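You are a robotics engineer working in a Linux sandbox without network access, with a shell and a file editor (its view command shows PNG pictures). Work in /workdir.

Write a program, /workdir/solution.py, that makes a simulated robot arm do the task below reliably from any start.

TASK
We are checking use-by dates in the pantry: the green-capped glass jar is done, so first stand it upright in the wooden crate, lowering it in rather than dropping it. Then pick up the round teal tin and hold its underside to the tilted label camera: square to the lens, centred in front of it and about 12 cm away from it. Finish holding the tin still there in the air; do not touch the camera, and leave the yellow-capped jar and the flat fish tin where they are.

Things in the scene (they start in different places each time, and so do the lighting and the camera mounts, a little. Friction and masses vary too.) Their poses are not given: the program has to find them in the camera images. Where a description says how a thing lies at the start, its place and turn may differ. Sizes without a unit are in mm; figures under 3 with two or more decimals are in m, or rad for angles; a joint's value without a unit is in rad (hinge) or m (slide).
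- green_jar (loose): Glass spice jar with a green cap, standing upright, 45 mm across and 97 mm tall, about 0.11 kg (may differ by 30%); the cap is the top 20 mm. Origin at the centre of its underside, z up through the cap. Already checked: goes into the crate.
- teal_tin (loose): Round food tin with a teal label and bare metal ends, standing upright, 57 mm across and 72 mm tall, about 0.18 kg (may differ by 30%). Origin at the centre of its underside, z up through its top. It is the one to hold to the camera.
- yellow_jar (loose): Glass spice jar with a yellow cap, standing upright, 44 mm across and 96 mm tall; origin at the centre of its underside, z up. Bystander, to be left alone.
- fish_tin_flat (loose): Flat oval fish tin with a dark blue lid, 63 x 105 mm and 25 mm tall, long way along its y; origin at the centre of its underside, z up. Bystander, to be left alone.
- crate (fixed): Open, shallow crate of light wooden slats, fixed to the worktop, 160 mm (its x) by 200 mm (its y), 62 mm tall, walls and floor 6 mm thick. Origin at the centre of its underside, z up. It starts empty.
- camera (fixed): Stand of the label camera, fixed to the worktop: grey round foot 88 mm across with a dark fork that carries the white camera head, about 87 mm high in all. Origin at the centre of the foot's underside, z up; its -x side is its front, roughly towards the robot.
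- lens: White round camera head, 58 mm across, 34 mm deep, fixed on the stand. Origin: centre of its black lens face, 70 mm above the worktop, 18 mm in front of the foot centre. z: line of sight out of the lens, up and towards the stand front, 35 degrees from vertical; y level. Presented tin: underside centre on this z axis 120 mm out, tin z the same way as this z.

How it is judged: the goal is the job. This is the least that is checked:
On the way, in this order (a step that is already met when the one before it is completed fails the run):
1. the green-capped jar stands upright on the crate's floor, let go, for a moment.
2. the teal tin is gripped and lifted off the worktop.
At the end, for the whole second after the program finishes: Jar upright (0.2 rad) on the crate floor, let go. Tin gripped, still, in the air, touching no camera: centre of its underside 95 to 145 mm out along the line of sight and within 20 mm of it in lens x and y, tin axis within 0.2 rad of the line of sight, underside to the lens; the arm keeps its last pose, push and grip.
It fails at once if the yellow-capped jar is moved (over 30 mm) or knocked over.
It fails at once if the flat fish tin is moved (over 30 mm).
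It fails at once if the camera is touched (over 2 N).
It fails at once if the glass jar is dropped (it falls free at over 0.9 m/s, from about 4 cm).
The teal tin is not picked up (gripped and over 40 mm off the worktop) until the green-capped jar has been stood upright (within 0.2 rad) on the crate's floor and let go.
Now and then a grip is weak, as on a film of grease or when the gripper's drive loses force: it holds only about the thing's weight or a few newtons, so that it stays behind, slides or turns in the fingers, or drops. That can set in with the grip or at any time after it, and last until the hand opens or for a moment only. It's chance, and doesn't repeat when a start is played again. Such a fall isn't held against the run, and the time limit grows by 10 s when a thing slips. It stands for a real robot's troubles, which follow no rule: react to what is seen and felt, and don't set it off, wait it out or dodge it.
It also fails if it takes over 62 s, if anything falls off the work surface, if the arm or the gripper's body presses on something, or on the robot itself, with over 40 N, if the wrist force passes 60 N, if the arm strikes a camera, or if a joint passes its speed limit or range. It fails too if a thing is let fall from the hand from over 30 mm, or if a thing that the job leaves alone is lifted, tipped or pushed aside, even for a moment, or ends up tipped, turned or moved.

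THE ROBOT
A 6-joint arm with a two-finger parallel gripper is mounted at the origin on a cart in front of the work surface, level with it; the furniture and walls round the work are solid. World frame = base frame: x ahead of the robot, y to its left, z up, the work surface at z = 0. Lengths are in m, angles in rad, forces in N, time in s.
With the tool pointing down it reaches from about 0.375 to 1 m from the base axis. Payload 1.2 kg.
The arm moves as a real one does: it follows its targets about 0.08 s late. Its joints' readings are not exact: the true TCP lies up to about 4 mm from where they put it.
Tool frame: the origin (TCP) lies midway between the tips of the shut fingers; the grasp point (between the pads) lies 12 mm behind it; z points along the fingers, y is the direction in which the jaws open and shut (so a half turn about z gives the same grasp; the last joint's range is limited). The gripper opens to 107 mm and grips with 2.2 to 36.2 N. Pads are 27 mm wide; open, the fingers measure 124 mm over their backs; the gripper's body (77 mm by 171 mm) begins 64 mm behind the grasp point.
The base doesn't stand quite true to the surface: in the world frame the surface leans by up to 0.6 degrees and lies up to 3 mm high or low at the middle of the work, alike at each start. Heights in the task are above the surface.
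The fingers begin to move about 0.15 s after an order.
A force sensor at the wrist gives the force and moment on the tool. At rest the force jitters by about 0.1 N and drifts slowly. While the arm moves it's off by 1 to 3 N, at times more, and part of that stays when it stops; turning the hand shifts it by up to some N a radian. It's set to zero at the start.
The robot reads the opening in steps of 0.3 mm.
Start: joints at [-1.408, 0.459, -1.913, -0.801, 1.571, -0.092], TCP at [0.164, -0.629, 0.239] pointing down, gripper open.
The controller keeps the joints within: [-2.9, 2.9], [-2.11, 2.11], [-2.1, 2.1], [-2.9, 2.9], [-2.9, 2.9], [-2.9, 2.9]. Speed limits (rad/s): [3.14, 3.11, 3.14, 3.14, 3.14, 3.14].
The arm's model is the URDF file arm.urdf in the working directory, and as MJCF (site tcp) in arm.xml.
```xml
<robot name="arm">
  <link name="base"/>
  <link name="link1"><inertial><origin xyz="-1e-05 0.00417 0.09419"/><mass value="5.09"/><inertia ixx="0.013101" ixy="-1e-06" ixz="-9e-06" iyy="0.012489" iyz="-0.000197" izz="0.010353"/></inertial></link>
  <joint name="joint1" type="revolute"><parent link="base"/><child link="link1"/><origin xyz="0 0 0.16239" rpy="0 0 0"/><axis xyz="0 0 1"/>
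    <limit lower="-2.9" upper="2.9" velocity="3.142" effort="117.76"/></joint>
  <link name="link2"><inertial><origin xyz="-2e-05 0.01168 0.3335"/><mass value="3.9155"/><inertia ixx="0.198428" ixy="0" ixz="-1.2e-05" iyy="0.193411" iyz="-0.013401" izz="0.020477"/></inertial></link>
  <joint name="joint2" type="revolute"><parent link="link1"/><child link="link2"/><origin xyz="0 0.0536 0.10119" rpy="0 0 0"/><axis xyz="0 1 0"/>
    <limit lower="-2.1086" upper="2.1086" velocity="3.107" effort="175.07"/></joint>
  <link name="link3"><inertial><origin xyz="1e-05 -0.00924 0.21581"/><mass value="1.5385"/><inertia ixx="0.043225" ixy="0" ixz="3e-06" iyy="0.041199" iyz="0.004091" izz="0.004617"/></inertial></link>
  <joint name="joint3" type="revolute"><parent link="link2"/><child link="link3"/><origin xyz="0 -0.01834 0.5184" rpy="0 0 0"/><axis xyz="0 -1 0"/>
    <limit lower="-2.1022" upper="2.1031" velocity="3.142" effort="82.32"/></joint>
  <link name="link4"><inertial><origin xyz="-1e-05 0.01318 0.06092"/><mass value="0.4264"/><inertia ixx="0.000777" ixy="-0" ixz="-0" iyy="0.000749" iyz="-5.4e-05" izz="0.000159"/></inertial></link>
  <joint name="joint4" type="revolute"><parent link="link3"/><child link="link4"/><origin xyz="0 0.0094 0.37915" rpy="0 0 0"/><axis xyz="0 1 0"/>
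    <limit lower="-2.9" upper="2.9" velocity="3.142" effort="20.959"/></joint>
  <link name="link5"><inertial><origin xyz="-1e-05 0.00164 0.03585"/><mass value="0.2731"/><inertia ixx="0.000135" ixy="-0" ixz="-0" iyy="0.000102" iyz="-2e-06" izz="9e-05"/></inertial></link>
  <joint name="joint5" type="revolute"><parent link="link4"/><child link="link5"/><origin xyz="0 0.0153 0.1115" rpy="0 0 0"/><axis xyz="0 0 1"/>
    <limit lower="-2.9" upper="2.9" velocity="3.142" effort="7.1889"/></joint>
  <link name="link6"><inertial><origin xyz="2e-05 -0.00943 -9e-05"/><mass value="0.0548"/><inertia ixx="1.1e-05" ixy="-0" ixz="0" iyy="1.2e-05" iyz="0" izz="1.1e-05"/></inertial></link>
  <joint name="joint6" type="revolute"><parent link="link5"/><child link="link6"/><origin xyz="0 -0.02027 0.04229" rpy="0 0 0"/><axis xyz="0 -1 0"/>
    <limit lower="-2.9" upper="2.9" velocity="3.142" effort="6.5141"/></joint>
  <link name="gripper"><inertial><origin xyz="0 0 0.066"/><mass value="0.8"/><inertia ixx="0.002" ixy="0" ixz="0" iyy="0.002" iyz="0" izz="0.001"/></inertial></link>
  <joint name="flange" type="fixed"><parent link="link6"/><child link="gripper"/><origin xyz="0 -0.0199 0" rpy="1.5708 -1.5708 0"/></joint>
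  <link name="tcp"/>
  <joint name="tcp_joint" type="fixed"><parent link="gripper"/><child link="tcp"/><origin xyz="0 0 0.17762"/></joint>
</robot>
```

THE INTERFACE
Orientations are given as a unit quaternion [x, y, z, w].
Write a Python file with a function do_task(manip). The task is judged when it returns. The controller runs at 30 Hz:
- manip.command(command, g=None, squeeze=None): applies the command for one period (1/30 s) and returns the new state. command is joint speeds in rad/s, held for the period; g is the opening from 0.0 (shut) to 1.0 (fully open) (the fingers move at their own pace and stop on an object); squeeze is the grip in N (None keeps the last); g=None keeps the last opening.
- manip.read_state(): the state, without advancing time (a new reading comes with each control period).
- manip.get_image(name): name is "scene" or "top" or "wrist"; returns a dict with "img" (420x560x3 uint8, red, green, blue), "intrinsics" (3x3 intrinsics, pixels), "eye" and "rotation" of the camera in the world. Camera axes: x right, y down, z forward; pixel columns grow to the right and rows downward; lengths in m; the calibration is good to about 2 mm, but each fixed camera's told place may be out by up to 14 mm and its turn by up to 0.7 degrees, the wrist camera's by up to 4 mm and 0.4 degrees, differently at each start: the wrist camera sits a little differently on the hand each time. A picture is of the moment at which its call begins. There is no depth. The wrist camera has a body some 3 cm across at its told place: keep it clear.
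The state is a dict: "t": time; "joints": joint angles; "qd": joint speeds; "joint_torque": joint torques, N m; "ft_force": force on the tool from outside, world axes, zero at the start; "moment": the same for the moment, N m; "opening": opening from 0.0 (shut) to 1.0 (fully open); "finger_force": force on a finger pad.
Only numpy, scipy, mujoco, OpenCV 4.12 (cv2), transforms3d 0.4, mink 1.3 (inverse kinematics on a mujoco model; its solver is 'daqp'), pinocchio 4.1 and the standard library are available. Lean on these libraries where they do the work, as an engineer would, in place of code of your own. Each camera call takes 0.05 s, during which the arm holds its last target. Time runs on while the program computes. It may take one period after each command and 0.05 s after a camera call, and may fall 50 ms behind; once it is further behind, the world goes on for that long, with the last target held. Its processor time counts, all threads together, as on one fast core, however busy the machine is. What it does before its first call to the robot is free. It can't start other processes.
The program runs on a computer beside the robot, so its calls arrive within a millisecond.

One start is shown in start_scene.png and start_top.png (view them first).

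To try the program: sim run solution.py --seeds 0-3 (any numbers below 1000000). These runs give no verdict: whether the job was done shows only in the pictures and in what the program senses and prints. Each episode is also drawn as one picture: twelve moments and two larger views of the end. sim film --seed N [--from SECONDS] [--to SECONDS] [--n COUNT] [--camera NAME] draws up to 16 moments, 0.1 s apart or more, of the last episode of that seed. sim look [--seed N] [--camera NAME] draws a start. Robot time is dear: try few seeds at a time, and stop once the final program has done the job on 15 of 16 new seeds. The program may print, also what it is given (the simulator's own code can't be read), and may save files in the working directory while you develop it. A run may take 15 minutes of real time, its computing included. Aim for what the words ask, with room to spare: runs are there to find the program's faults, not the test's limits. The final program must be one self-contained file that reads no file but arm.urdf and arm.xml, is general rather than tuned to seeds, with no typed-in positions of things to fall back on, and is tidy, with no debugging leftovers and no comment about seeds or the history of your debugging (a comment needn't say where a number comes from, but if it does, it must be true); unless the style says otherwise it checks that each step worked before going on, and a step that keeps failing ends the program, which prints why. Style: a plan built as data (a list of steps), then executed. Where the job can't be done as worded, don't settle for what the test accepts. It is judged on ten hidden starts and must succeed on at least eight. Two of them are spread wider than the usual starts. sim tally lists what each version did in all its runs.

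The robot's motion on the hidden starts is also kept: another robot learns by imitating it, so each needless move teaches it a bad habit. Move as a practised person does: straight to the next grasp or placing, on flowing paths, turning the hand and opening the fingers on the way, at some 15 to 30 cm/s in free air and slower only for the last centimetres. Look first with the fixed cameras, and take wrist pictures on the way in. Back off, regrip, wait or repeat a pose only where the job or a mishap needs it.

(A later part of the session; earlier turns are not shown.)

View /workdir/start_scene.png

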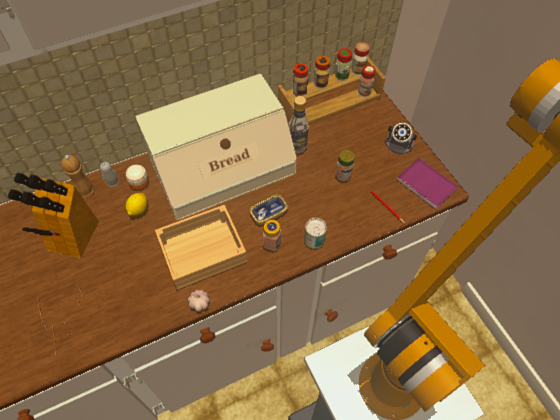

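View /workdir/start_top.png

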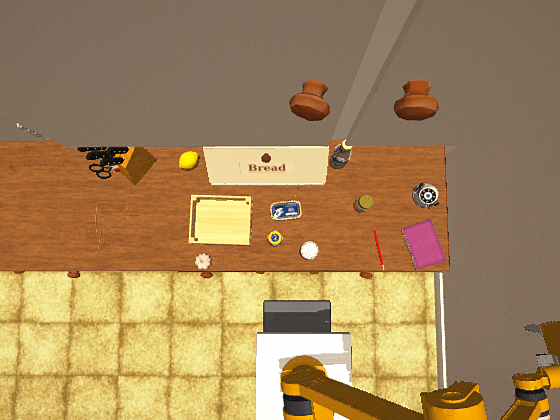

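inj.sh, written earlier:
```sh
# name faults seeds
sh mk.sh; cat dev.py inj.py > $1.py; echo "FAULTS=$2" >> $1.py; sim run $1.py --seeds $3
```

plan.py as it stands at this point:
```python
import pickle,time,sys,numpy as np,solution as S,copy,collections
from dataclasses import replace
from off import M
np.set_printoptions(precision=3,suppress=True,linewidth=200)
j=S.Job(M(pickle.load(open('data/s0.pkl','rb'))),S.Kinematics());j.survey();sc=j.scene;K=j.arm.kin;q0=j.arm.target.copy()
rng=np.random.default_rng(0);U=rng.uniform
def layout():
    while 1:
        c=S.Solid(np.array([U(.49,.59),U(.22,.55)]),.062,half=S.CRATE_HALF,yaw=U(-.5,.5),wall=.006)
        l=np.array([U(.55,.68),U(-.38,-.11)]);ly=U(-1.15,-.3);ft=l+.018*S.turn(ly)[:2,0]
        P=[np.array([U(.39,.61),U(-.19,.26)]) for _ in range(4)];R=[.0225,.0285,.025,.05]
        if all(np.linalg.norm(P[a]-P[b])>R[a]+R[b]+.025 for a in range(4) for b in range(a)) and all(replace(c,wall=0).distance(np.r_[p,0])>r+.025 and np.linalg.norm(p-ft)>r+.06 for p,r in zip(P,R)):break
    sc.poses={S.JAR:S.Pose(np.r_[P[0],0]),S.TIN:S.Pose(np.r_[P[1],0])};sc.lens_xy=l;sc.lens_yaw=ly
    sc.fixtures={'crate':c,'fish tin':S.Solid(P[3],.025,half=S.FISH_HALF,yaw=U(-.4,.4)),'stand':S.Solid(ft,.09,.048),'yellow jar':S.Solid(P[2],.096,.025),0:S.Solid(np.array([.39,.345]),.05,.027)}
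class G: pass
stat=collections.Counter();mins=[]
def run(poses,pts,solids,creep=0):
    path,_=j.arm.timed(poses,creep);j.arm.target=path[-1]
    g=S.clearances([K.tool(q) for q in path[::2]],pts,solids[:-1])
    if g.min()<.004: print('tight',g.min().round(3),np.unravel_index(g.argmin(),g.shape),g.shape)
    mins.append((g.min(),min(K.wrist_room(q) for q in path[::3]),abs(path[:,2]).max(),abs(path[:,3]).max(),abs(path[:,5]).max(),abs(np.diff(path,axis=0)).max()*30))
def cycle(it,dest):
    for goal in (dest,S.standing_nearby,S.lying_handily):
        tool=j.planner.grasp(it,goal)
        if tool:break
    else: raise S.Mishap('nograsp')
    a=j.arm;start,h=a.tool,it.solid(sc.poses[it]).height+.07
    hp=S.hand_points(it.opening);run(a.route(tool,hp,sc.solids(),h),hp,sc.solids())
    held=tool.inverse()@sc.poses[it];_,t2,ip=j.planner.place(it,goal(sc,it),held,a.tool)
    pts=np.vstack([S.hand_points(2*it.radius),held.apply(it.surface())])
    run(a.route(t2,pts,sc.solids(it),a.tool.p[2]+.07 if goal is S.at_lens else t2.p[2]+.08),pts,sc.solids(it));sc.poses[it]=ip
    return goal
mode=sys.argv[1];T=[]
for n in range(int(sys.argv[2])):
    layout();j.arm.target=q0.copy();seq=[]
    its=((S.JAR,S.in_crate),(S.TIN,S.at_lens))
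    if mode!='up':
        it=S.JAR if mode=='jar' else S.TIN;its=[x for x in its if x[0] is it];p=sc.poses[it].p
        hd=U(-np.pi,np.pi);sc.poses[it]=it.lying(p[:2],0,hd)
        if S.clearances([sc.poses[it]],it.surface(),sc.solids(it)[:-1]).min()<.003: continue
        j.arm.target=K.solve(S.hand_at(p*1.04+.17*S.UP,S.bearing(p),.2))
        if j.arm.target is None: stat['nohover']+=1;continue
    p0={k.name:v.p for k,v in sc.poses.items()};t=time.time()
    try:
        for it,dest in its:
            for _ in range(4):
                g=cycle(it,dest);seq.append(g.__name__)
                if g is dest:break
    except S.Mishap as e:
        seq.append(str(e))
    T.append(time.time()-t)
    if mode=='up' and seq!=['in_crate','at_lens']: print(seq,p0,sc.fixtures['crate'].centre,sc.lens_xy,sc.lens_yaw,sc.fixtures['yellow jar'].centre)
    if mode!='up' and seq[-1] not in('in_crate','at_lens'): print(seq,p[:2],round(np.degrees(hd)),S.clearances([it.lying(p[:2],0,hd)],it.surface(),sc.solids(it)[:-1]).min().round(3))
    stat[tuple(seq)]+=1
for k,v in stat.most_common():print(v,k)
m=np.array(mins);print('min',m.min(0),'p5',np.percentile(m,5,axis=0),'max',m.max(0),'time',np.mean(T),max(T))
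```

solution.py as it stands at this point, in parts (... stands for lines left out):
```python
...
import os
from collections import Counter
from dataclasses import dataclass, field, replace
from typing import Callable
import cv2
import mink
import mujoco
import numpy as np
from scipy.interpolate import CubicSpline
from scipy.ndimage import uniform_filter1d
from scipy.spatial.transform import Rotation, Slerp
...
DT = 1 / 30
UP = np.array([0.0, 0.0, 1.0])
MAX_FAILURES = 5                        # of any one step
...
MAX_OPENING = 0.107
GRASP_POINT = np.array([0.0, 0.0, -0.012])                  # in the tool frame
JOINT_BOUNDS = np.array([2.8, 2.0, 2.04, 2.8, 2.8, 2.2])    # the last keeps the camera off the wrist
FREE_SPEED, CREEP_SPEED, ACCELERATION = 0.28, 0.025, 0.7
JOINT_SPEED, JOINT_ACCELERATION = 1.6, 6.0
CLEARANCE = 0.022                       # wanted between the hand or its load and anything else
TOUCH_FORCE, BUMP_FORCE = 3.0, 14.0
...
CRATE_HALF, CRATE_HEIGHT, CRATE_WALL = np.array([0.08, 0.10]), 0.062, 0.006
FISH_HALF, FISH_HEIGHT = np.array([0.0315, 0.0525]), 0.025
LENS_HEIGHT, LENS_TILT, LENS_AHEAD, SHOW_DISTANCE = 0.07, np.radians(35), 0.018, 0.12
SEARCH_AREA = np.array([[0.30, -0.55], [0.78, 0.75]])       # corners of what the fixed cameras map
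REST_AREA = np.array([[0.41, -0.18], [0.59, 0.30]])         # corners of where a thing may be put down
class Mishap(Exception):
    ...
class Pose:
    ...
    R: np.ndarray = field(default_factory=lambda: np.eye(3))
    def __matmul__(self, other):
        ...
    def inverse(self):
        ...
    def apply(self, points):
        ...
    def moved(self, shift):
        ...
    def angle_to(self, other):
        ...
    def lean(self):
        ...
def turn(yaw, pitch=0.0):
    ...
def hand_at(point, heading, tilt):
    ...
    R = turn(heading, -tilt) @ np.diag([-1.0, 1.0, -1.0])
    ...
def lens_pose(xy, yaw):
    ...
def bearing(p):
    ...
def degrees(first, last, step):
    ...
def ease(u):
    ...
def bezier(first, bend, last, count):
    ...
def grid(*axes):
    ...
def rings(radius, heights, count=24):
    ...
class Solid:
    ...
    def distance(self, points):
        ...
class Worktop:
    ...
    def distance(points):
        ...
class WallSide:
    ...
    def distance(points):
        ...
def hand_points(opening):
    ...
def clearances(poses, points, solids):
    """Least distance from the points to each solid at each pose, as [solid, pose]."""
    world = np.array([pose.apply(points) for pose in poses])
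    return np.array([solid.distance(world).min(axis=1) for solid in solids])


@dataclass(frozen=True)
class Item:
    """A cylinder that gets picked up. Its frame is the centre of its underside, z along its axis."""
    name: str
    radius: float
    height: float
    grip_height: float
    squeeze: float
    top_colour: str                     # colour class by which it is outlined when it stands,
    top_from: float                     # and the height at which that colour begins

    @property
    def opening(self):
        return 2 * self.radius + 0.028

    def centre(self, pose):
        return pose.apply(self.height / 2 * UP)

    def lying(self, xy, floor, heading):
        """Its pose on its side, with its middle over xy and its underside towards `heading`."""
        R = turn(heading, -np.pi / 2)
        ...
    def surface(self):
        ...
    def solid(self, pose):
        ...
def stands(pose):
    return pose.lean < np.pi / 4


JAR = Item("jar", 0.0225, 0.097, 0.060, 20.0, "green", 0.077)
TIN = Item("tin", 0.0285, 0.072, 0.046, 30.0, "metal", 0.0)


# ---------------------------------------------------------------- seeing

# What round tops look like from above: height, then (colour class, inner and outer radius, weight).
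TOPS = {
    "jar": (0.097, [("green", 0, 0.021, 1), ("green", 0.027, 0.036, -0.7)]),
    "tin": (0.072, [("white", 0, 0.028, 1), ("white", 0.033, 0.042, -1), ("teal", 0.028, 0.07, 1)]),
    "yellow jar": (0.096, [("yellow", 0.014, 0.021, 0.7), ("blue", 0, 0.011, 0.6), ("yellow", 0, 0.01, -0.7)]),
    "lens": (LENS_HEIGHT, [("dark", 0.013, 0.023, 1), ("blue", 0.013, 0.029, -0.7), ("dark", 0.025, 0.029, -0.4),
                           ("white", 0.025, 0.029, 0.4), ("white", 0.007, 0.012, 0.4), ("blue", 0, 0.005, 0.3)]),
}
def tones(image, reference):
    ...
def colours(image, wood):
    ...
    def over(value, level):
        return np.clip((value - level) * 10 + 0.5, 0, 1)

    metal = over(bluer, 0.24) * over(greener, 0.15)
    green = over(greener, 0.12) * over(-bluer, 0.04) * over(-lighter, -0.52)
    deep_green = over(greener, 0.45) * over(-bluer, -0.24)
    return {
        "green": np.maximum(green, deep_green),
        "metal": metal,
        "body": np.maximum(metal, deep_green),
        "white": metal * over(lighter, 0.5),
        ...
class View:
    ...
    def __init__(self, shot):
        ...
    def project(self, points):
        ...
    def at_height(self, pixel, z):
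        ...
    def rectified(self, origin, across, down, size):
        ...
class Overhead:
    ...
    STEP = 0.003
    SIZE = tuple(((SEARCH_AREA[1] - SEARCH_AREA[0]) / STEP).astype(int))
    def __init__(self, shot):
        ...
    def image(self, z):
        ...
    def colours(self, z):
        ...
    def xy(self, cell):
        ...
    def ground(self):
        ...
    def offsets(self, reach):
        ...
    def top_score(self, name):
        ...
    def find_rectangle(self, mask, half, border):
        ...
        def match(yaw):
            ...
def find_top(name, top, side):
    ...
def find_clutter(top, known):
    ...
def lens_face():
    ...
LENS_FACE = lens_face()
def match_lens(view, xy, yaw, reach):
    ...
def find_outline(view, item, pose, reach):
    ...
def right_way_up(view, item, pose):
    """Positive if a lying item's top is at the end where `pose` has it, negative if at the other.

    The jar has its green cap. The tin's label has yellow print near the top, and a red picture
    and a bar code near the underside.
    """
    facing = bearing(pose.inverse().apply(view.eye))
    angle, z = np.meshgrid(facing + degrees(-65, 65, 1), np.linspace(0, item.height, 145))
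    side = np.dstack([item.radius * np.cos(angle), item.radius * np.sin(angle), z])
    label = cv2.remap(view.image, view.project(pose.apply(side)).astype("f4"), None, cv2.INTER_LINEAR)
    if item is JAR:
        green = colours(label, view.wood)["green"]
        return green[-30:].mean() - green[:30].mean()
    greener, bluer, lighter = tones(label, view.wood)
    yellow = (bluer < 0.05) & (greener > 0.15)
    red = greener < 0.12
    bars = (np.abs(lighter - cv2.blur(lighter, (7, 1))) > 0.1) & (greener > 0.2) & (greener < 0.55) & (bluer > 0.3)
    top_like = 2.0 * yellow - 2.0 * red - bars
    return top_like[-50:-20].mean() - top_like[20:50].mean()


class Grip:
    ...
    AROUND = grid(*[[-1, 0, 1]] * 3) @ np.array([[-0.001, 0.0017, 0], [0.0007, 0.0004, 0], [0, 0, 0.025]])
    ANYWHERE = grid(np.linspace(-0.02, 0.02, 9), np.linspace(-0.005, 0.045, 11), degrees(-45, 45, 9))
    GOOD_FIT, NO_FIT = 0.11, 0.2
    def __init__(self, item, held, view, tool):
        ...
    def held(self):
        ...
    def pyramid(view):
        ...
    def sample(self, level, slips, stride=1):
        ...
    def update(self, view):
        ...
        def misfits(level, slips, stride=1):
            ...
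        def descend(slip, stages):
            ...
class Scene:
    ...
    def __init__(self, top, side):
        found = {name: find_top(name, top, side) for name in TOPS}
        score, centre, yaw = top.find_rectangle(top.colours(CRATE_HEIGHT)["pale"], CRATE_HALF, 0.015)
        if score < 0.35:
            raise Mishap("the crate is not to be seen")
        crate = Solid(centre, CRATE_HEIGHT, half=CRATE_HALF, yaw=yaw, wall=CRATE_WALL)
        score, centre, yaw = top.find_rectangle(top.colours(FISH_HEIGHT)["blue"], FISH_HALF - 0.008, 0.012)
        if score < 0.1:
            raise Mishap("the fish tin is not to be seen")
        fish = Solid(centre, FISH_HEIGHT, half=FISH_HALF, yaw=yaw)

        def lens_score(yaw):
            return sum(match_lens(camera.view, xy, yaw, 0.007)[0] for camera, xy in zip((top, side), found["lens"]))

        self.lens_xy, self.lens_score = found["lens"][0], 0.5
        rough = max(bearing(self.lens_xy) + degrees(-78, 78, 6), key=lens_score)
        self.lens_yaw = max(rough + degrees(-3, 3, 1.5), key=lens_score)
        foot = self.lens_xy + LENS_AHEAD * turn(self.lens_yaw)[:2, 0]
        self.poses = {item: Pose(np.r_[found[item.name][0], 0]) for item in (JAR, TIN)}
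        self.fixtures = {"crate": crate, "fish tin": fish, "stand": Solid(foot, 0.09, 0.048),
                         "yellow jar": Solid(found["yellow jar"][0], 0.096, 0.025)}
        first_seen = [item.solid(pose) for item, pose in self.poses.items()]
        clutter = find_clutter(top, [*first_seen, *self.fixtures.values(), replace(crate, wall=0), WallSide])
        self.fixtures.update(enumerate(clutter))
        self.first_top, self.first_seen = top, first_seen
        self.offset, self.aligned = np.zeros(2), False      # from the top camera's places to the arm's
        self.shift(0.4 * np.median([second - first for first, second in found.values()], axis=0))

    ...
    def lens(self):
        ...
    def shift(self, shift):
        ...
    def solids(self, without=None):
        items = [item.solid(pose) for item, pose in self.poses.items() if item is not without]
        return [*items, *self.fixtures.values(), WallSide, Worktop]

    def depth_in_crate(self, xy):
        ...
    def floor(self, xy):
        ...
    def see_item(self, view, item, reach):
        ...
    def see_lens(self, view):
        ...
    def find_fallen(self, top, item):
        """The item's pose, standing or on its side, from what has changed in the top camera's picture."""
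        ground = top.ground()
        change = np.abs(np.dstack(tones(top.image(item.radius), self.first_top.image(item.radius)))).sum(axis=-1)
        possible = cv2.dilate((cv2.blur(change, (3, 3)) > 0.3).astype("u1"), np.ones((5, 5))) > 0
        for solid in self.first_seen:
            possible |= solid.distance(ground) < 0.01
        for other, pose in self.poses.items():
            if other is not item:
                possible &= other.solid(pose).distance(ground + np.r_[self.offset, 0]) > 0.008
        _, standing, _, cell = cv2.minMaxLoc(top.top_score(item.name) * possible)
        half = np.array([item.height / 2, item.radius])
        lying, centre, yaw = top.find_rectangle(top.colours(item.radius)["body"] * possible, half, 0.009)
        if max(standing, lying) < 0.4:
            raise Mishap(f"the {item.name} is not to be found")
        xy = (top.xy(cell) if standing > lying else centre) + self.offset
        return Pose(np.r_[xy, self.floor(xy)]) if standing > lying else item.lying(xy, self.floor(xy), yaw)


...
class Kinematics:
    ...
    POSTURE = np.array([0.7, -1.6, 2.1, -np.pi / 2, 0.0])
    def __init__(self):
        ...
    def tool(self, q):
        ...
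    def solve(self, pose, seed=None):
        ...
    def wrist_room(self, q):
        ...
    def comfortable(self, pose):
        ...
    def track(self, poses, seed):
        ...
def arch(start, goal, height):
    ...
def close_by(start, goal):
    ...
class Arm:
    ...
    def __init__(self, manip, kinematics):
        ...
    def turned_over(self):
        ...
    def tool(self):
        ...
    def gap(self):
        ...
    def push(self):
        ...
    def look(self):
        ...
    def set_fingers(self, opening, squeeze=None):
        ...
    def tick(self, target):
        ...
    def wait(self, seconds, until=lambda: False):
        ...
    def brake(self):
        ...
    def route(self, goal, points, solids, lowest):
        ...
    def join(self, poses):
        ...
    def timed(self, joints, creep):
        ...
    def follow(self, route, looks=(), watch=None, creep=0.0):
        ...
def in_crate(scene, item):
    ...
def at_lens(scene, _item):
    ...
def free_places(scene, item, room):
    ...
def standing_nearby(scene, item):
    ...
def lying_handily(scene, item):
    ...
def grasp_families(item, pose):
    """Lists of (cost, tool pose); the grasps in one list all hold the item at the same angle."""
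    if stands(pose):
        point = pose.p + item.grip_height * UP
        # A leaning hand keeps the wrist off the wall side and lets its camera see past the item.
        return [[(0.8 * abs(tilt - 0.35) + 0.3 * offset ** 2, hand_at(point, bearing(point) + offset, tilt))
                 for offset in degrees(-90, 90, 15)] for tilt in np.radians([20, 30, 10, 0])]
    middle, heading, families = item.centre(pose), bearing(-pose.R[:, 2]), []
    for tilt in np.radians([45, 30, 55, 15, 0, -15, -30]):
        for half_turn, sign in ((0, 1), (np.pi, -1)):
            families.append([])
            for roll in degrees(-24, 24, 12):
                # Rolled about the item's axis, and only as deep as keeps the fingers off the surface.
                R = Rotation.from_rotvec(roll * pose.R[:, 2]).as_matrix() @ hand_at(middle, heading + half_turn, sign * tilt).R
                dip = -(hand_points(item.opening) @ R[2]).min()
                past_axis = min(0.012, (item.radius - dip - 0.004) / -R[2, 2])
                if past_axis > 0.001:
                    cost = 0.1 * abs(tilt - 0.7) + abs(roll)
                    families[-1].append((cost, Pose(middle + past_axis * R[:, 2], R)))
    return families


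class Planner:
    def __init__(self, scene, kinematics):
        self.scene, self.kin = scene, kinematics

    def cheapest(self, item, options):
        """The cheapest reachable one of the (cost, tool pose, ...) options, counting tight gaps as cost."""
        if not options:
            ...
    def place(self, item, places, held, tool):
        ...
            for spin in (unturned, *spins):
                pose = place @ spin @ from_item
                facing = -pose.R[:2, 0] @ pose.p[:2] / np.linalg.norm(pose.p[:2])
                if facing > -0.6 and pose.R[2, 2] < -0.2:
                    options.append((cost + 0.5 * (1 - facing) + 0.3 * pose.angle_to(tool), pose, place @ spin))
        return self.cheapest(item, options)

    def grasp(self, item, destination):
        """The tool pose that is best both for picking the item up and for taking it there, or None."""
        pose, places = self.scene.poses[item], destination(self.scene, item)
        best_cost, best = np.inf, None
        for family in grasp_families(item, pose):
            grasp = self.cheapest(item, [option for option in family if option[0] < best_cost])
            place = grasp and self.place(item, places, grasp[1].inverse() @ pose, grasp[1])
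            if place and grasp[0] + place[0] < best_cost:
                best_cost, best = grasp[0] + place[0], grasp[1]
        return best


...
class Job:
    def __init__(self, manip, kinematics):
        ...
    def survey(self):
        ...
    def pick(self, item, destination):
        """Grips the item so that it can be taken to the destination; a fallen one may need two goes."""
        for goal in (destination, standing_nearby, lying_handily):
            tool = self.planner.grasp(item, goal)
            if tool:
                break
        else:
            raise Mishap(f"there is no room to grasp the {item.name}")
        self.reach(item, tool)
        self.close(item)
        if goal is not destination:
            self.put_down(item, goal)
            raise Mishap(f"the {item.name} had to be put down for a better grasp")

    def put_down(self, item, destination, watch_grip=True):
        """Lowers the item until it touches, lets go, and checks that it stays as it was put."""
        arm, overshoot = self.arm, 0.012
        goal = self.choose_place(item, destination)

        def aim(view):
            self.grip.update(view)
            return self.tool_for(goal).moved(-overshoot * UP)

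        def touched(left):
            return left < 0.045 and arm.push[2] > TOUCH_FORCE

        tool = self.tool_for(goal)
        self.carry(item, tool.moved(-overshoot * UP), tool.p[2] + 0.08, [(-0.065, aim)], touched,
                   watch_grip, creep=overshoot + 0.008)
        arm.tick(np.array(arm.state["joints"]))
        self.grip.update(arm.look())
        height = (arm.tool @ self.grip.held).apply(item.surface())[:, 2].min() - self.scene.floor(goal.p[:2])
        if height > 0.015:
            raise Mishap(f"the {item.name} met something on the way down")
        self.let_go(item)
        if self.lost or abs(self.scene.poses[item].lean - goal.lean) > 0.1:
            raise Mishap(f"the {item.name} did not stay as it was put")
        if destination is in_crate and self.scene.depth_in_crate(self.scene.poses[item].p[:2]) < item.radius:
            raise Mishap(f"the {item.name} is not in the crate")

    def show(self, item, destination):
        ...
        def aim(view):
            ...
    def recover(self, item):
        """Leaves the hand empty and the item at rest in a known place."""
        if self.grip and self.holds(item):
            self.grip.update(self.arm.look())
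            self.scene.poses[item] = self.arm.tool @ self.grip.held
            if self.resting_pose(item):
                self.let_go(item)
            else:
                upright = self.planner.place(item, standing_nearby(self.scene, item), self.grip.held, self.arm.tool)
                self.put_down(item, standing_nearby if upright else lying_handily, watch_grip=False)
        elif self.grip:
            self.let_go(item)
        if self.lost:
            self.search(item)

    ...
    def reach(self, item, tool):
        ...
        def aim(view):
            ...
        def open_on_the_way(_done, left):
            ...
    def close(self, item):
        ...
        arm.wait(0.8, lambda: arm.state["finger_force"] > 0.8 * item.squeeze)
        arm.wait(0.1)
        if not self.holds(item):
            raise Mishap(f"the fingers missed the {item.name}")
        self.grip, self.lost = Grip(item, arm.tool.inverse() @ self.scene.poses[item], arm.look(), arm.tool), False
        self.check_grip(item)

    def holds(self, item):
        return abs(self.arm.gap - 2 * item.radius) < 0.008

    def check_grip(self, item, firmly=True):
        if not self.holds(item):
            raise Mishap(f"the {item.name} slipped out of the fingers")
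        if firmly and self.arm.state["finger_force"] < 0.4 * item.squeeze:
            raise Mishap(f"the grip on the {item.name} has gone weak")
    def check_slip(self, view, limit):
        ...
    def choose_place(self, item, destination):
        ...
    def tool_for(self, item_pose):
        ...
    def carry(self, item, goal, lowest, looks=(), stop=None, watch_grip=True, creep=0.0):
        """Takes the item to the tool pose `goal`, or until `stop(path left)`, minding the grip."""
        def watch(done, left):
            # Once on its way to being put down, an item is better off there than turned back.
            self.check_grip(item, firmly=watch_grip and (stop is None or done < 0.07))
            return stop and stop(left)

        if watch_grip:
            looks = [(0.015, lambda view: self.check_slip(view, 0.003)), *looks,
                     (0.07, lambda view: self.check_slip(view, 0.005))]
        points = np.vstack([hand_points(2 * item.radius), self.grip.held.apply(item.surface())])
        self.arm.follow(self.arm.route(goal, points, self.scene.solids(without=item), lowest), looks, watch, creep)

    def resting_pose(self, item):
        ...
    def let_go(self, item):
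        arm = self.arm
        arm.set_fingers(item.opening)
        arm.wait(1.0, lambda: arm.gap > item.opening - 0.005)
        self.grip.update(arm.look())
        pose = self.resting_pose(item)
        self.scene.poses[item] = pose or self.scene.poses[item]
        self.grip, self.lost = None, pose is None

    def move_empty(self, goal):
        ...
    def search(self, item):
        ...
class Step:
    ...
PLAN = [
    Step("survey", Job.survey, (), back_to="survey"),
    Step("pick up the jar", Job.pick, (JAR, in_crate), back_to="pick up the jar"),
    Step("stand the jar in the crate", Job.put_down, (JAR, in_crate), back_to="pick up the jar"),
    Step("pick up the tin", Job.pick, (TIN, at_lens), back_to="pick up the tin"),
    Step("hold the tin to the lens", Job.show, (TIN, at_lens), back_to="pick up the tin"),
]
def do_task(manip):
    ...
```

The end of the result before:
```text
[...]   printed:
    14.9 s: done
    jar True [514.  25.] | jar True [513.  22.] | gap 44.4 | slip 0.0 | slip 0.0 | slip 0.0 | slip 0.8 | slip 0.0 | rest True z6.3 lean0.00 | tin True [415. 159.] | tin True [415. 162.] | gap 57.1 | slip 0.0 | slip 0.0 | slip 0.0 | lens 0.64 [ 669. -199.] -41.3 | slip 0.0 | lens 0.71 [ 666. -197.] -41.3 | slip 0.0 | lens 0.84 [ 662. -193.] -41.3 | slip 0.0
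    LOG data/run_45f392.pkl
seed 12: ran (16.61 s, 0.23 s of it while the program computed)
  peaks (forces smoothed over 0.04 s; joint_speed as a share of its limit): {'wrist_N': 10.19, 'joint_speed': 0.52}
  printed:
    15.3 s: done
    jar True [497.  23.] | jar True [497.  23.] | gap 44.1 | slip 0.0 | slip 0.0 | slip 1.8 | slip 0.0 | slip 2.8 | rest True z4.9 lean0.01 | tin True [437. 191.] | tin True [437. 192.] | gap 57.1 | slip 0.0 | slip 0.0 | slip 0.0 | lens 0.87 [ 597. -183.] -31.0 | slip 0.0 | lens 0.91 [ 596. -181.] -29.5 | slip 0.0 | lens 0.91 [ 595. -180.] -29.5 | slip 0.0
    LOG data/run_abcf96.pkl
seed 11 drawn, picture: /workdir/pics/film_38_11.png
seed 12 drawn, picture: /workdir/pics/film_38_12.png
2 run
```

```bash
cd /workdir; sed -i 's/s.w+.006/s.w+.025/' inj.py; sh inj.sh fa "[(1,0,'loose',9),(3,0,'loose',9),(4,1.2,'weak',9)]" 10; sh inj.sh fb "[(1,.55,'loose',.07),(3,1.2,'loose',.4)]" 11
```

```text
seed 10: ran (24.63 s, 0.17 s of it while the program computed)
  peaks (forces smoothed over 0.04 s; joint_speed as a share of its limit): {'wrist_N': 11.75, 'joint_speed': 0.52}
  printed:
    6.8 s, stand the jar in the crate: the jar is sliding in the fingers
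    15.2 s, hold the tin to the lens: the tin is sliding in the fingers
    17.8 s, hold the tin to the lens: the grip on the tin has gone weak
    23.3 s: done
    jar True [591. 143.] | jar True [591. 144.] | gap 44.4 | slip 11.7 | slip 12.1 | rest True z-2.3 lean0.01 | slip 0.9 | rest True z-2.4 lean0.01 | gap 44.4 | slip 0.0 | slip 0.0 | slip 0.0 | slip 0.0 | slip 0.8 | rest True z7.4 lean0.00 | tin True [464. -42.] | tin True [464. -42.] | gap 57.1 | slip 12.4 | slip 10.1 | rest True z0.2 lean0.00 | slip 1.2 | rest True z-0.3 lean0.00 | gap 57.1 | slip 0.0 | slip 0.0 | lens 0.82 [ 654. -153.] -50.5 | slip 0.0 | lens 0.82 [ 654. -153.] -50.5 | slip 0.0 | rest False z148.9 lean0.56 | slip 0.0 | slip 1.1 | slip 0.6 | rest True z0.4 lean0.00 | gap 57.1 | slip 0.0 | slip 0.0 | lens 0.82 [ 654. -153.] -50.5 | slip 0.0 | lens 0.82 [ 654. -153.] -50.5 | slip 0.0 | lens 0.88 [ 653. -156.] -50.5 | slip 0.0
    LOG data/run_3fac40.pkl
seed 10 drawn, picture: /workdir/pics/film_39_10.png
1 run
seed 11: ran (15.97 s, 0.18 s of it while the program computed)
  peaks (forces smoothed over 0.04 s; joint_speed as a share of its limit): {'wrist_N': 10.05, 'joint_speed': 0.52}
  printed:
    14.6 s: done
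    jar True [513.  26.] | jar True [513.  23.] | gap 44.4 | slip 0.0 | slip 0.0 | slip 24.5 | slip 0.8 | slip 2.3 | rest True z5.1 lean0.00 | tin False [417. 164.] | tin True [414. 161.] | gap 57.1 | slip 0.0 | slip 0.0 | slip 0.0 | lens 0.63 [ 668. -199.] -41.3 | slip 0.0 | lens 0.71 [ 665. -197.] -41.3 | slip 0.0 | lens 0.85 [ 662. -193.] -41.3 | slip 0.0
    LOG data/run_fe7e2e.pkl
seed 11 drawn, picture: /workdir/pics/film_40_11.png
1 run
```

```bash
cd /workdir; sh inj.sh fa "[(2,1.15,'loose',.4)]" 11,12; sh inj.sh fb "[(1,.85,'loose',.4)]" 5,7
```

```text
seed 11: ran (40.72 s, 0.42 s of it while the program computed)
  peaks (forces smoothed over 0.04 s; joint_speed as a share of its limit): {'wrist_N': 11.25, 'joint_speed': 0.52}
  printed:
    13.5 s, hold the tin to the lens: the tin is sliding in the fingers
    13.7 s, recover: the tin slipped out of the fingers
    19.7 s, pick up the tin: the tin is not where it was expected
    24.6 s, pick up the tin: the tin is not where it was expected
    29.6 s, pick up the tin: the tin is not where it was expected
    34.5 s, pick up the tin: the tin is not where it was expected
    39.4 s, pick up the tin: the tin is not where it was expected
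    Giving up: 'pick up the tin' failed 5 times.
    jar True [513.  26.] | jar True [513.  23.] | gap 44.4 | slip 0.0 | slip 0.0 | slip 0.0 | slip 0.0 | slip 0.8 | rest True z6.4 lean0.00 | tin True [415. 160.] | tin True [415. 162.] | gap 57.1 | slip 0.0 | slip 0.0 | slip inf | slip inf | rest False z139.3 lean0.50 | slip inf | rest False z138.5 lean0.50 | fallen [ 0.609 -0.019  0.   ] [0. 0. 1.] | fallen [ 0.609 -0.019  0.   ] [0. 0. 1.] | tin False [609. -19.] | tin False [609. -19.] | fallen [ 0.609 -0.019  0.   ] [0. 0. 1.] | tin False [609. -19.] | tin False [609. -19.] | fallen [ 0.609 -0.019  0.   ] [0. 0. 1.] | tin False [609. -19.] | tin False [609. -19.] | fallen [ 0.609 -0.019  0.   ] [0. 0. 1.] | tin False [609. -19.] | tin False [609. -19.] | fallen [ 0.609 -0.019  0.   ] [0. 0. 1.] | tin False [609. -19.] | tin False [609. -19.]
    LOG data/run_aae1dc.pkl
seed 12: ran (19.32 s, 0.45 s of it while the program computed)
  peaks (forces smoothed over 0.04 s; joint_speed as a share of its limit): {'wrist_N': 9.52, 'joint_speed': 0.52}
  printed:
    13.9 s, hold the tin to the lens: the tin is sliding in the fingers
    14.1 s, recover: the tin slipped out of the fingers
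    17.7 s, pick up the tin: there is no room to grasp the tin
    17.7 s, pick up the tin: there is no room to grasp the tin
    17.7 s, pick up the tin: there is no room to grasp the tin
    17.7 s, pick up the tin: there is no room to grasp the tin
    17.7 s, pick up the tin: there is no room to grasp the tin
    Giving up: 'pick up the tin' failed 5 times.
    jar True [497.  23.] | jar True [497.  23.] | gap 44.1 | slip 0.0 | slip 0.0 | slip 0.0 | slip 0.0 | slip 0.0 | rest True z7.1 lean0.00 | tin True [437. 191.] | tin True [437. 191.] | gap 57.1 | slip 0.0 | slip 0.0 | slip inf | slip inf | rest False z139.0 lean0.50 | slip inf | rest False z138.6 lean0.50 | fallen [ 0.602 -0.037  0.   ] [0. 0. 1.] | fallen [ 0.602 -0.037  0.   ] [0. 0. 1.]
    LOG data/run_c81d0d.pkl
seed 11 drawn, picture: /workdir/pics/film_42_11.png
seed 12 drawn, picture: /workdir/pics/film_42_12.png
2 run
seed 5: ran (15.44 s, 0.49 s of it while the program computed)
  peaks (forces smoothed over 0.04 s; joint_speed as a share of its limit): {'wrist_N': 2.09, 'joint_speed': 0.52}
  printed:
    7.2 s, stand the jar in the crate: the jar slipped out of the fingers
    13.8 s, pick up the jar: there is no room to grasp the jar
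    13.8 s, pick up the jar: there is no room to grasp the jar
    13.8 s, pick up the jar: there is no room to grasp the jar
    13.8 s, pick up the jar: there is no room to grasp the jar
    13.8 s, pick up the jar: there is no room to grasp the jar
    Giving up: 'pick up the jar' failed 5 times.
    jar True [ 469. -124.] | jar True [ 469. -124.] | gap 44.4 | slip 0.0 | slip 0.0 | slip inf | rest False z106.0 lean0.00 | fallen [0.509 0.071 0.022] [-1.   -0.07  0.  ] | fallen [0.509 0.071 0.022] [-1.   -0.07  0.  ]
    LOG data/run_de3b32.pkl
seed 7: ran (15.26 s, 0.74 s of it while the program computed)
  peaks (forces smoothed over 0.04 s; joint_speed as a share of its limit): {'wrist_N': 2.19, 'joint_speed': 0.52}
  printed:
    7.3 s, stand the jar in the crate: the jar slipped out of the fingers
    13.4 s, pick up the jar: there is no room to grasp the jar
    13.4 s, pick up the jar: there is no room to grasp the jar
    13.4 s, pick up the jar: there is no room to grasp the jar
    13.4 s, pick up the jar: there is no room to grasp the jar
    13.4 s, pick up the jar: there is no room to grasp the jar
    Giving up: 'pick up the jar' failed 5 times.
    jar True [499. -91.] | jar True [500. -92.] | gap 44.4 | slip 0.0 | slip 0.0 | slip inf | rest False z126.0 lean0.00 | fallen [ 0.544 -0.131  0.022] [-0.31  0.95  0.  ] | fallen [ 0.544 -0.131  0.022] [-0.31  0.95  0.  ]
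    LOG data/run_4fc947.pkl
seed 5 drawn, picture: /workdir/pics/film_44_5.png
seed 7 drawn, picture: /workdir/pics/film_44_7.png
2 run
```

```bash
cd /workdir; python3 - <<'E'
import pickle,cv2,numpy as np
rows=[]
for f in 'aae1dc c81d0d de3b32 4fc947'.split():
    I=pickle.load(open('data/run_%s.pkl'%f,'rb'))['im'];k=[i for i,x in enumerate(I) if x[0]=='top'][2]
    top=cv2.resize(I[k][3]['img'][120:300,170:410],(560,420),interpolation=cv2.INTER_CUBIC)
    rows.append(np.hstack([top,I[min(k+1,len(I)-1)][3]['img'],I[min(k+2,len(I)-1)][3]['img'] if len(I)>k+2 else I[k-2][3]['img']]))
cv2.imwrite('pics/r.png',np.vstack(rows)[...,::-1])
E
```

View /workdir/pics/r.png

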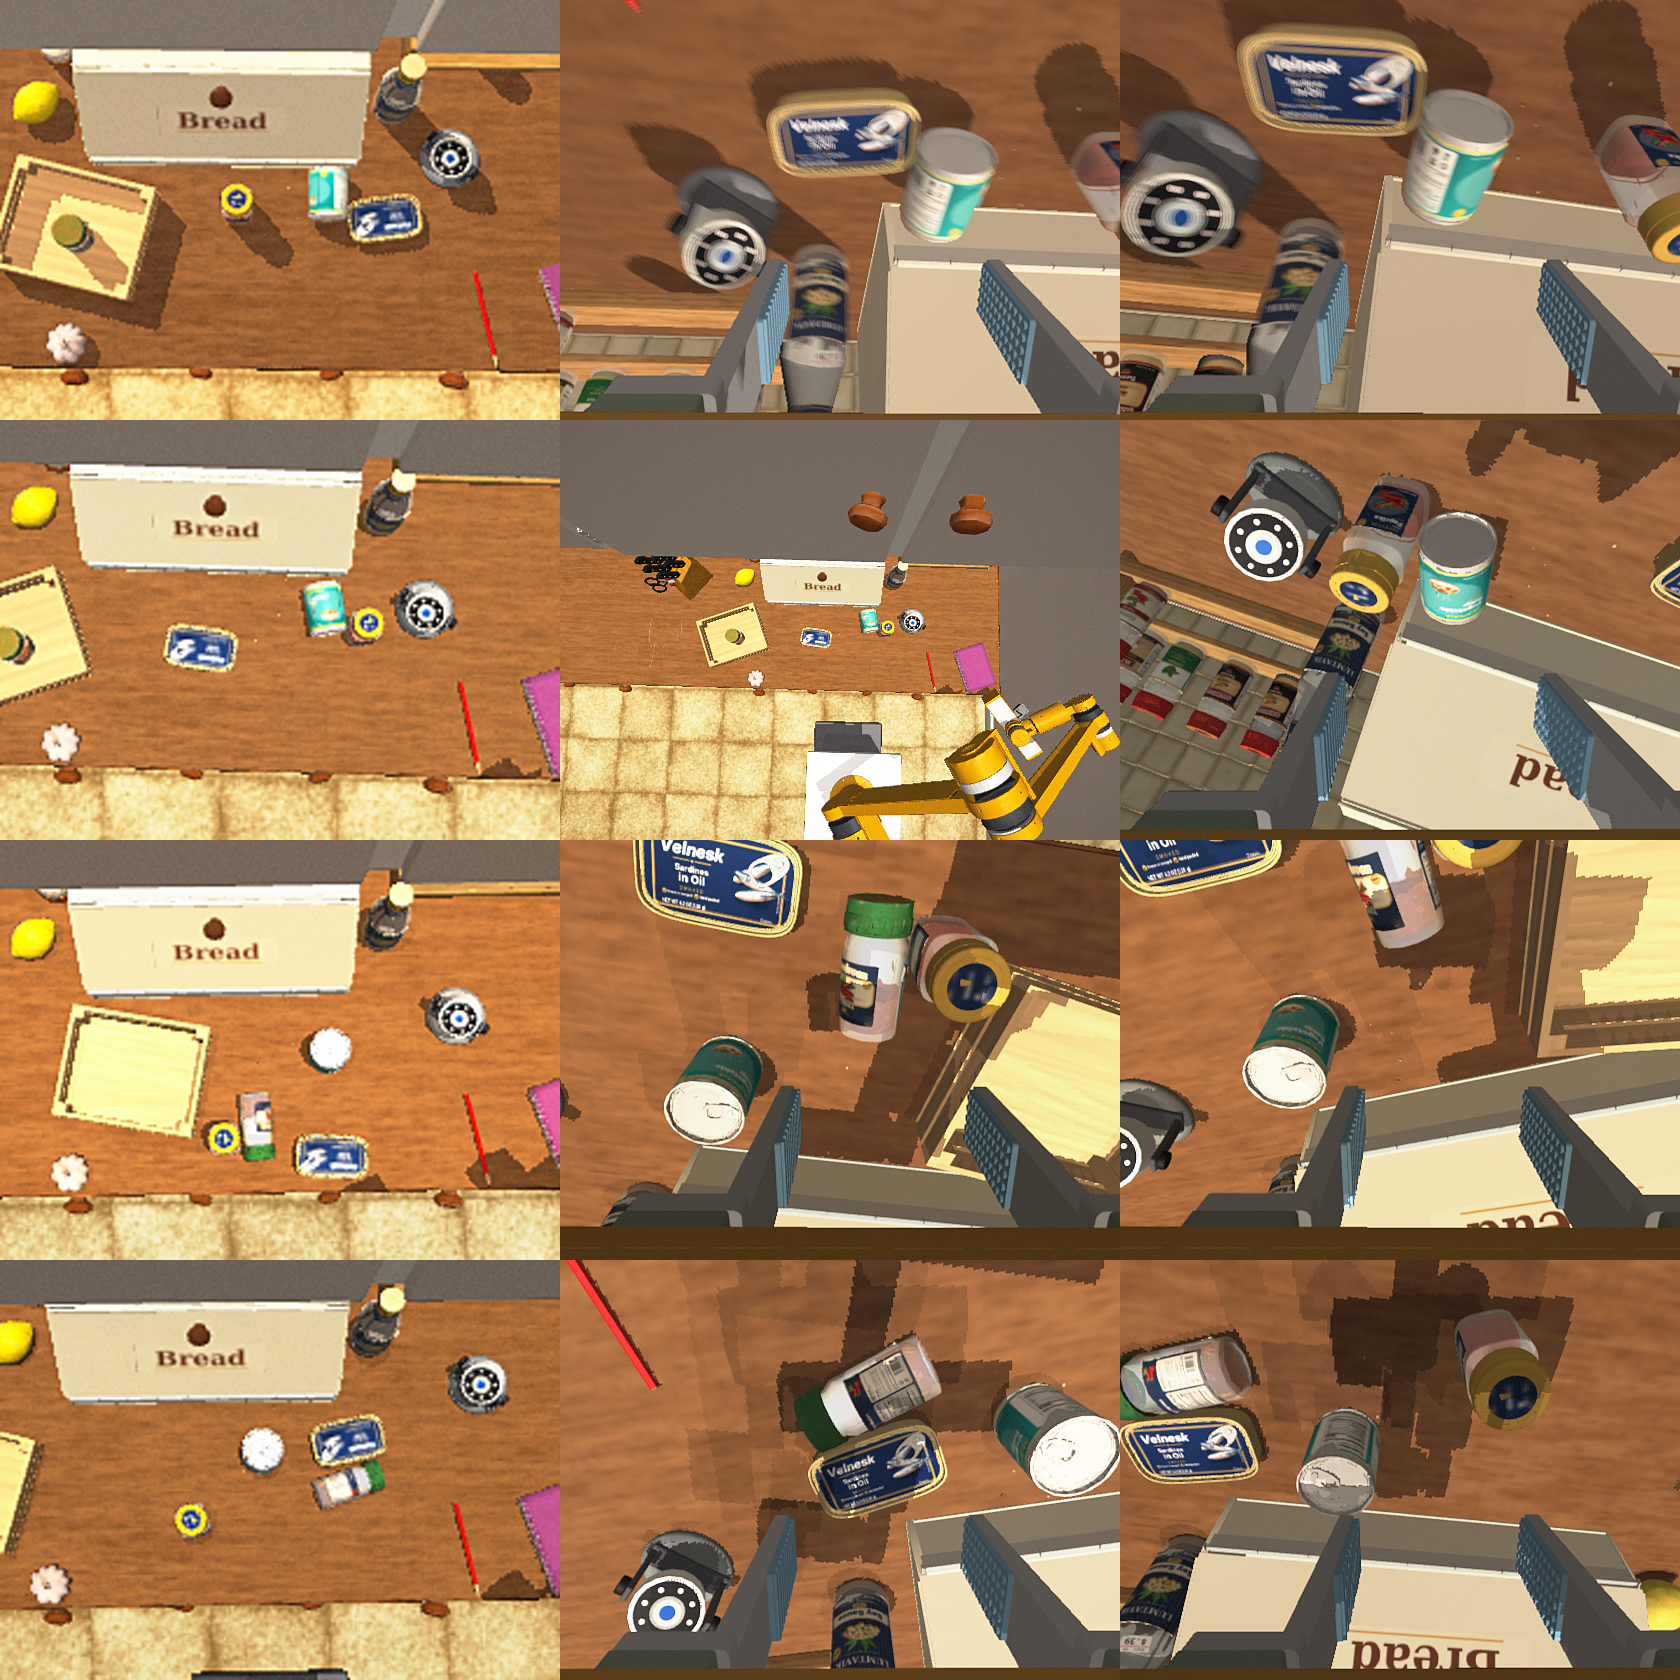

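```bash
cd /workdir; python3 - <<'E'
s=open('solution.py').read()
def rep(a,b,n=1):
    global s
    assert s.count(a)>=1,a
    s=s.replace(a,b)
rep('''("white", 0.033, 0.042, -1), ("teal", 0.028, 0.07, 1)]),''','''("white", 0.033, 0.042, -1),
                    ("teal", 0, 0.02, -1), ("teal", 0.032, 0.07, 1)]),''')
rep('''"white": metal * over(lighter, 0.5),''','''"white": metal * over(lighter, 0.5) * over(-greener, -0.62),''')
rep('''    top_from: float                     # and the height at which that colour begins

    @property
    def opening(self):
        return 2 * self.radius + 0.028
''','''    top_from: float                     # and the height at which that colour begins
    slack: float = field(default=0.028, compare=False)      # how much wider than the item the fingers open
    by_ends: bool = field(default=False, compare=False)     # gripped end to end rather than across

    @property
    def span(self):
        return self.height if self.by_ends else 2 * self.radius

    @property
    def opening(self):
        return min(self.span + self.slack, MAX_OPENING)
''')
rep("if item is JAR:","if item == JAR:")
rep("if item is not without]","if item != without]")
rep("if other is not item:","if other != item:")
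rep("fish = Solid(centre, FISH_HEIGHT, half=FISH_HALF, yaw=yaw)","fish = Solid(centre, FISH_HEIGHT, 0.015, FISH_HALF - 0.015, yaw)")
a=s.index("    middle, heading, families = item.centre(pose)");b=s.index("class Planner:")
s=s[:a]+'''    axis, fingers = pose.R[:, 2], hand_points(item.opening)

    def family(headings, tilt, rolls, shifts):
        """Rolled about the item's axis, shifted along it, and only as deep as keeps the fingers off the surface."""
        options = []
        for heading, roll, shift in grid(headings, rolls, shifts):
            R = Rotation.from_rotvec(roll * axis).as_matrix() @ hand_at(pose.p, bearing(-axis) + heading, tilt).R
            past_axis = min(0.012, (item.radius + (fingers @ R[2]).min() - 0.004) / -R[2, 2])
            if past_axis > 0.001:
                point = item.centre(pose) + shift * item.height * axis + past_axis * R[:, 2]
                options.append((0.1 * abs(abs(tilt) - 0.7) + abs(roll) + 3 * abs(shift), Pose(point, R)))
        return options

    if item.by_ends:
        return [family([heading], 0.0, degrees(-40, 40, 10), [0.0]) for heading in (-np.pi / 2, np.pi / 2)]
    return [family([heading], sign * tilt, degrees(-24, 24, 12), [-0.25, 0.0, 0.25])
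            for tilt in np.radians([45, 30, 55, 15, 0, -15, -30]) for heading, sign in ((0, 1), (np.pi, -1))]


'''+s[b:]
s=s.replace("def family(headings, tilt","def family(heading, tilt").replace("for heading, roll, shift in grid(headings, rolls, shifts)","for roll, shift in grid(rolls, shifts)").replace("family([heading]","family(heading")
rep('''    def grasp(self, item, destination):''','''    def first_move(self, item, destination):
        """(the item as it is to be gripped, tool pose, where it goes): to the destination if that can be done
        in one go, else to somewhere that allows a better grasp."""
        narrow = replace(item, slack=0.012)
        choices = [(variant, goal) for variant in (item, narrow) for goal in (destination, standing_nearby, lying_handily)]
        if stands(self.scene.poses[item]):
            choices = [choice for choice in choices if choice[1] is not lying_handily]
        else:
            choices.insert(3, (replace(item, slack=0.016, by_ends=True), lying_handily))
        for variant, goal in choices:
            tool = self.grasp(variant, goal)
            if tool:
                return variant, tool, goal
        raise Mishap(f"there is no room to grasp the {item.name}")

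    def grasp(self, item, destination):''')
a=s.index("        for goal in (destination, standing_nearby, lying_handily):\n            tool");b=s.index("        self.reach(item, tool)")
s=s[:a]+"        item, tool, goal = self.planner.first_move(item, destination)\n"+s[b:]
rep('''    def holds(self, item):
        return abs(self.arm.gap - 2 * item.radius) < 0.008
''','''    def holds(self, item):
        return abs(self.arm.gap - item.span) < 0.008
''')
rep("hand_points(2 * item.radius), self.grip","hand_points(item.span), self.grip")
rep('''        arm, overshoot = self.arm, 0.012
''','''        arm, item, overshoot = self.arm, self.grip.item, 0.012
''')
rep("        if self.grip and self.holds(item):","        item = self.grip.item if self.grip else item\n        if self.grip and self.holds(item):")
rep("arm.wait(1.0, lambda: arm.gap > item.opening - 0.005)","arm.wait(1.0, lambda: arm.gap > item.opening - 0.15 * item.slack)")
open('solution.py','w').write(s)
s=open('plan.py').read()
a=s.index("    for goal in (dest,");b=s.index("    a=j.arm;")
s=s[:a]+"    it,tool,goal=j.planner.first_move(it,dest);V.append((it.slack,it.by_ends))\n"+s[b:]
s=s.replace("class G: pass","V=[]").replace("2*it.radius","it.span").replace("mode=sys.argv[1];T=[]","#MAIN\nmode=sys.argv[1];T=[]")+"print(collections.Counter(V))\n"
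open('plan.py','w').write(s)
E
cat > rp.py <<'E'
exec(open('plan.py').read().split('#MAIN')[0])
for f,it,dest in(('aae1dc',S.TIN,S.at_lens),('c81d0d',S.TIN,S.at_lens),('de3b32',S.JAR,S.in_crate),('4fc947',S.JAR,S.in_crate)):
    I=pickle.load(open('data/run_%s.pkl'%f,'rb'))['im'];k=[i for i,x in enumerate(I) if x[0]=='top'][2]
    sc=j.scene=S.Scene(S.Overhead(I[0][3]),S.Overhead(I[1][3]));j.planner=S.Planner(sc,K);sc.see_item(S.View(I[2][3]),S.JAR,.04)
    if it is S.TIN: sc.poses[S.JAR]=S.in_crate(sc,S.JAR)[0][1]
    p=sc.find_fallen(S.Overhead(I[k][3]),it);print(f,it.centre(p),p.R[:,2])
    if f!='c81d0d':
        v=S.View(I[k+1][3]);s,p=max((S.find_outline(v,it,it.lying(it.centre(p)[:2],0,h),.025) for h in S.bearing(-p.R[:,2])+S.degrees(-15,15,3)),key=lambda f:f[0]);w=S.right_way_up(v,it,p);print('  ',s,it.centre(p),p.R[:,2],w)
    else: w=p.R[0,2]
    if w<0:p=it.lying(it.centre(p)[:2],0,S.bearing(p.R[:,2]))
    sc.poses[it]=p;c=it.centre(p);j.arm.target=K.solve(S.hand_at(c*[1.04,1.04,0]+.17*S.UP,S.bearing(c),.2))
    try:
        for _ in range(4):
            t=time.time();g=cycle(it,dest);print('   ',g.__name__,V[-1],np.array(mins[-2:]).min(0)[:2],round(time.time()-t,2))
            if g is dest:break
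    except S.Mishap as e: print('   ',e)
E
python3 rp.py; (python3 plan.py up 200 >p1 2>&1 & python3 plan.py jar 80 >p2 2>&1 & python3 plan.py tin 80 >p3 2>&1; wait); cat p1; grep -v tight p2 p3 -h
```

```text
aae1dc [ 0.321 -0.457  0.036] [0. 0. 1.]
   0.0 [ 0.321 -0.457  0.029] [ 0.966 -0.259  0.   ] 0.0
    at_lens (0.028, False) [0.014 0.107] 0.15
c81d0d [ 0.599 -0.037  0.029] [-0.978 -0.208  0.   ]
    there is no room to grasp the tin
de3b32 [0.461 0.067 0.022] [-0.998 -0.07   0.   ]
   0.5143113732337952 [0.451 0.07  0.022] [-0.998 -0.07   0.   ] 0.9730554
tight -0.005 (np.int64(4), np.int64(4)) (7, 32)
    lying_handily (0.016, True) [-0.005  0.087] 0.18
tight -0.012 (np.int64(0), np.int64(4)) (8, 36)
    in_crate (0.028, False) [-0.012  0.079] 0.16
4fc947 [ 0.529 -0.085  0.022] [-0.309  0.951  0.   ]
   0.7799397706985474 [ 0.53  -0.085  0.023] [-0.358  0.934  0.   ] -0.99470234
tight 0.003 (np.int64(3), np.int64(32)) (8, 33)
tight 0.002 (np.int64(2), np.int64(0)) (7, 24)
    lying_handily (0.028, False) [0.002 0.1  ] 0.25
    in_crate (0.028, False) [0.01  0.082] 0.13
tight 0.004 (np.int64(5), np.int64(37)) (8, 47)
tight 0.001 (np.int64(4), np.int64(74)) (8, 78)
tight 0.003 (np.int64(5), np.int64(40)) (8, 41)
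tight 0.003 (np.int64(4), np.int64(1)) (7, 26)
200 ('in_crate', 'at_lens')
min [0.001 0.042 1.212 1.708 0.101 0.432] p5 [0.014 0.068 1.446 1.827 0.157 0.518] max [0.087 0.18  2.086 2.66  1.727 1.657] time 0.12804329872131348 0.26759862899780273
Counter({(0.028, False): 400})
Traceback (most recent call last):
  File "/workdir/plan.py", line 45, in <module>
    g=cycle(it,dest);seq.append(g.__name__)
  File "/workdir/plan.py", line 26, in cycle
    held=tool.inverse()@sc.poses[it];_,t2,ip=j.planner.place(it,goal(sc,it),held,a.tool)
                                     ^^^^^^^
TypeError: cannot unpack non-iterable NoneType object
['the arm cannot follow the path'] [0.582 0.242] 92 0.027
['there is no room to grasp the tin'] [ 0.588 -0.094] 148 0.021
['there is no room to grasp the tin'] [0.606 0.149] 57 0.005
49 ('at_lens',)
24 ('lying_handily', 'at_lens')
3 ('lying_handily', 'lying_handily', 'at_lens')
2 ('there is no room to grasp the tin',)
1 ('the arm cannot follow the path',)
min [-0.     0.058  1.284  1.67   0.101  0.759] p5 [0.003 0.069 1.45  2.045 0.141 0.957] max [0.055 0.149 2.075 2.802 2.175 1.695] time 0.25792141503925564 1.0184314250946045
Counter({(0.028, False): 106, (0.012, False): 1})
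```

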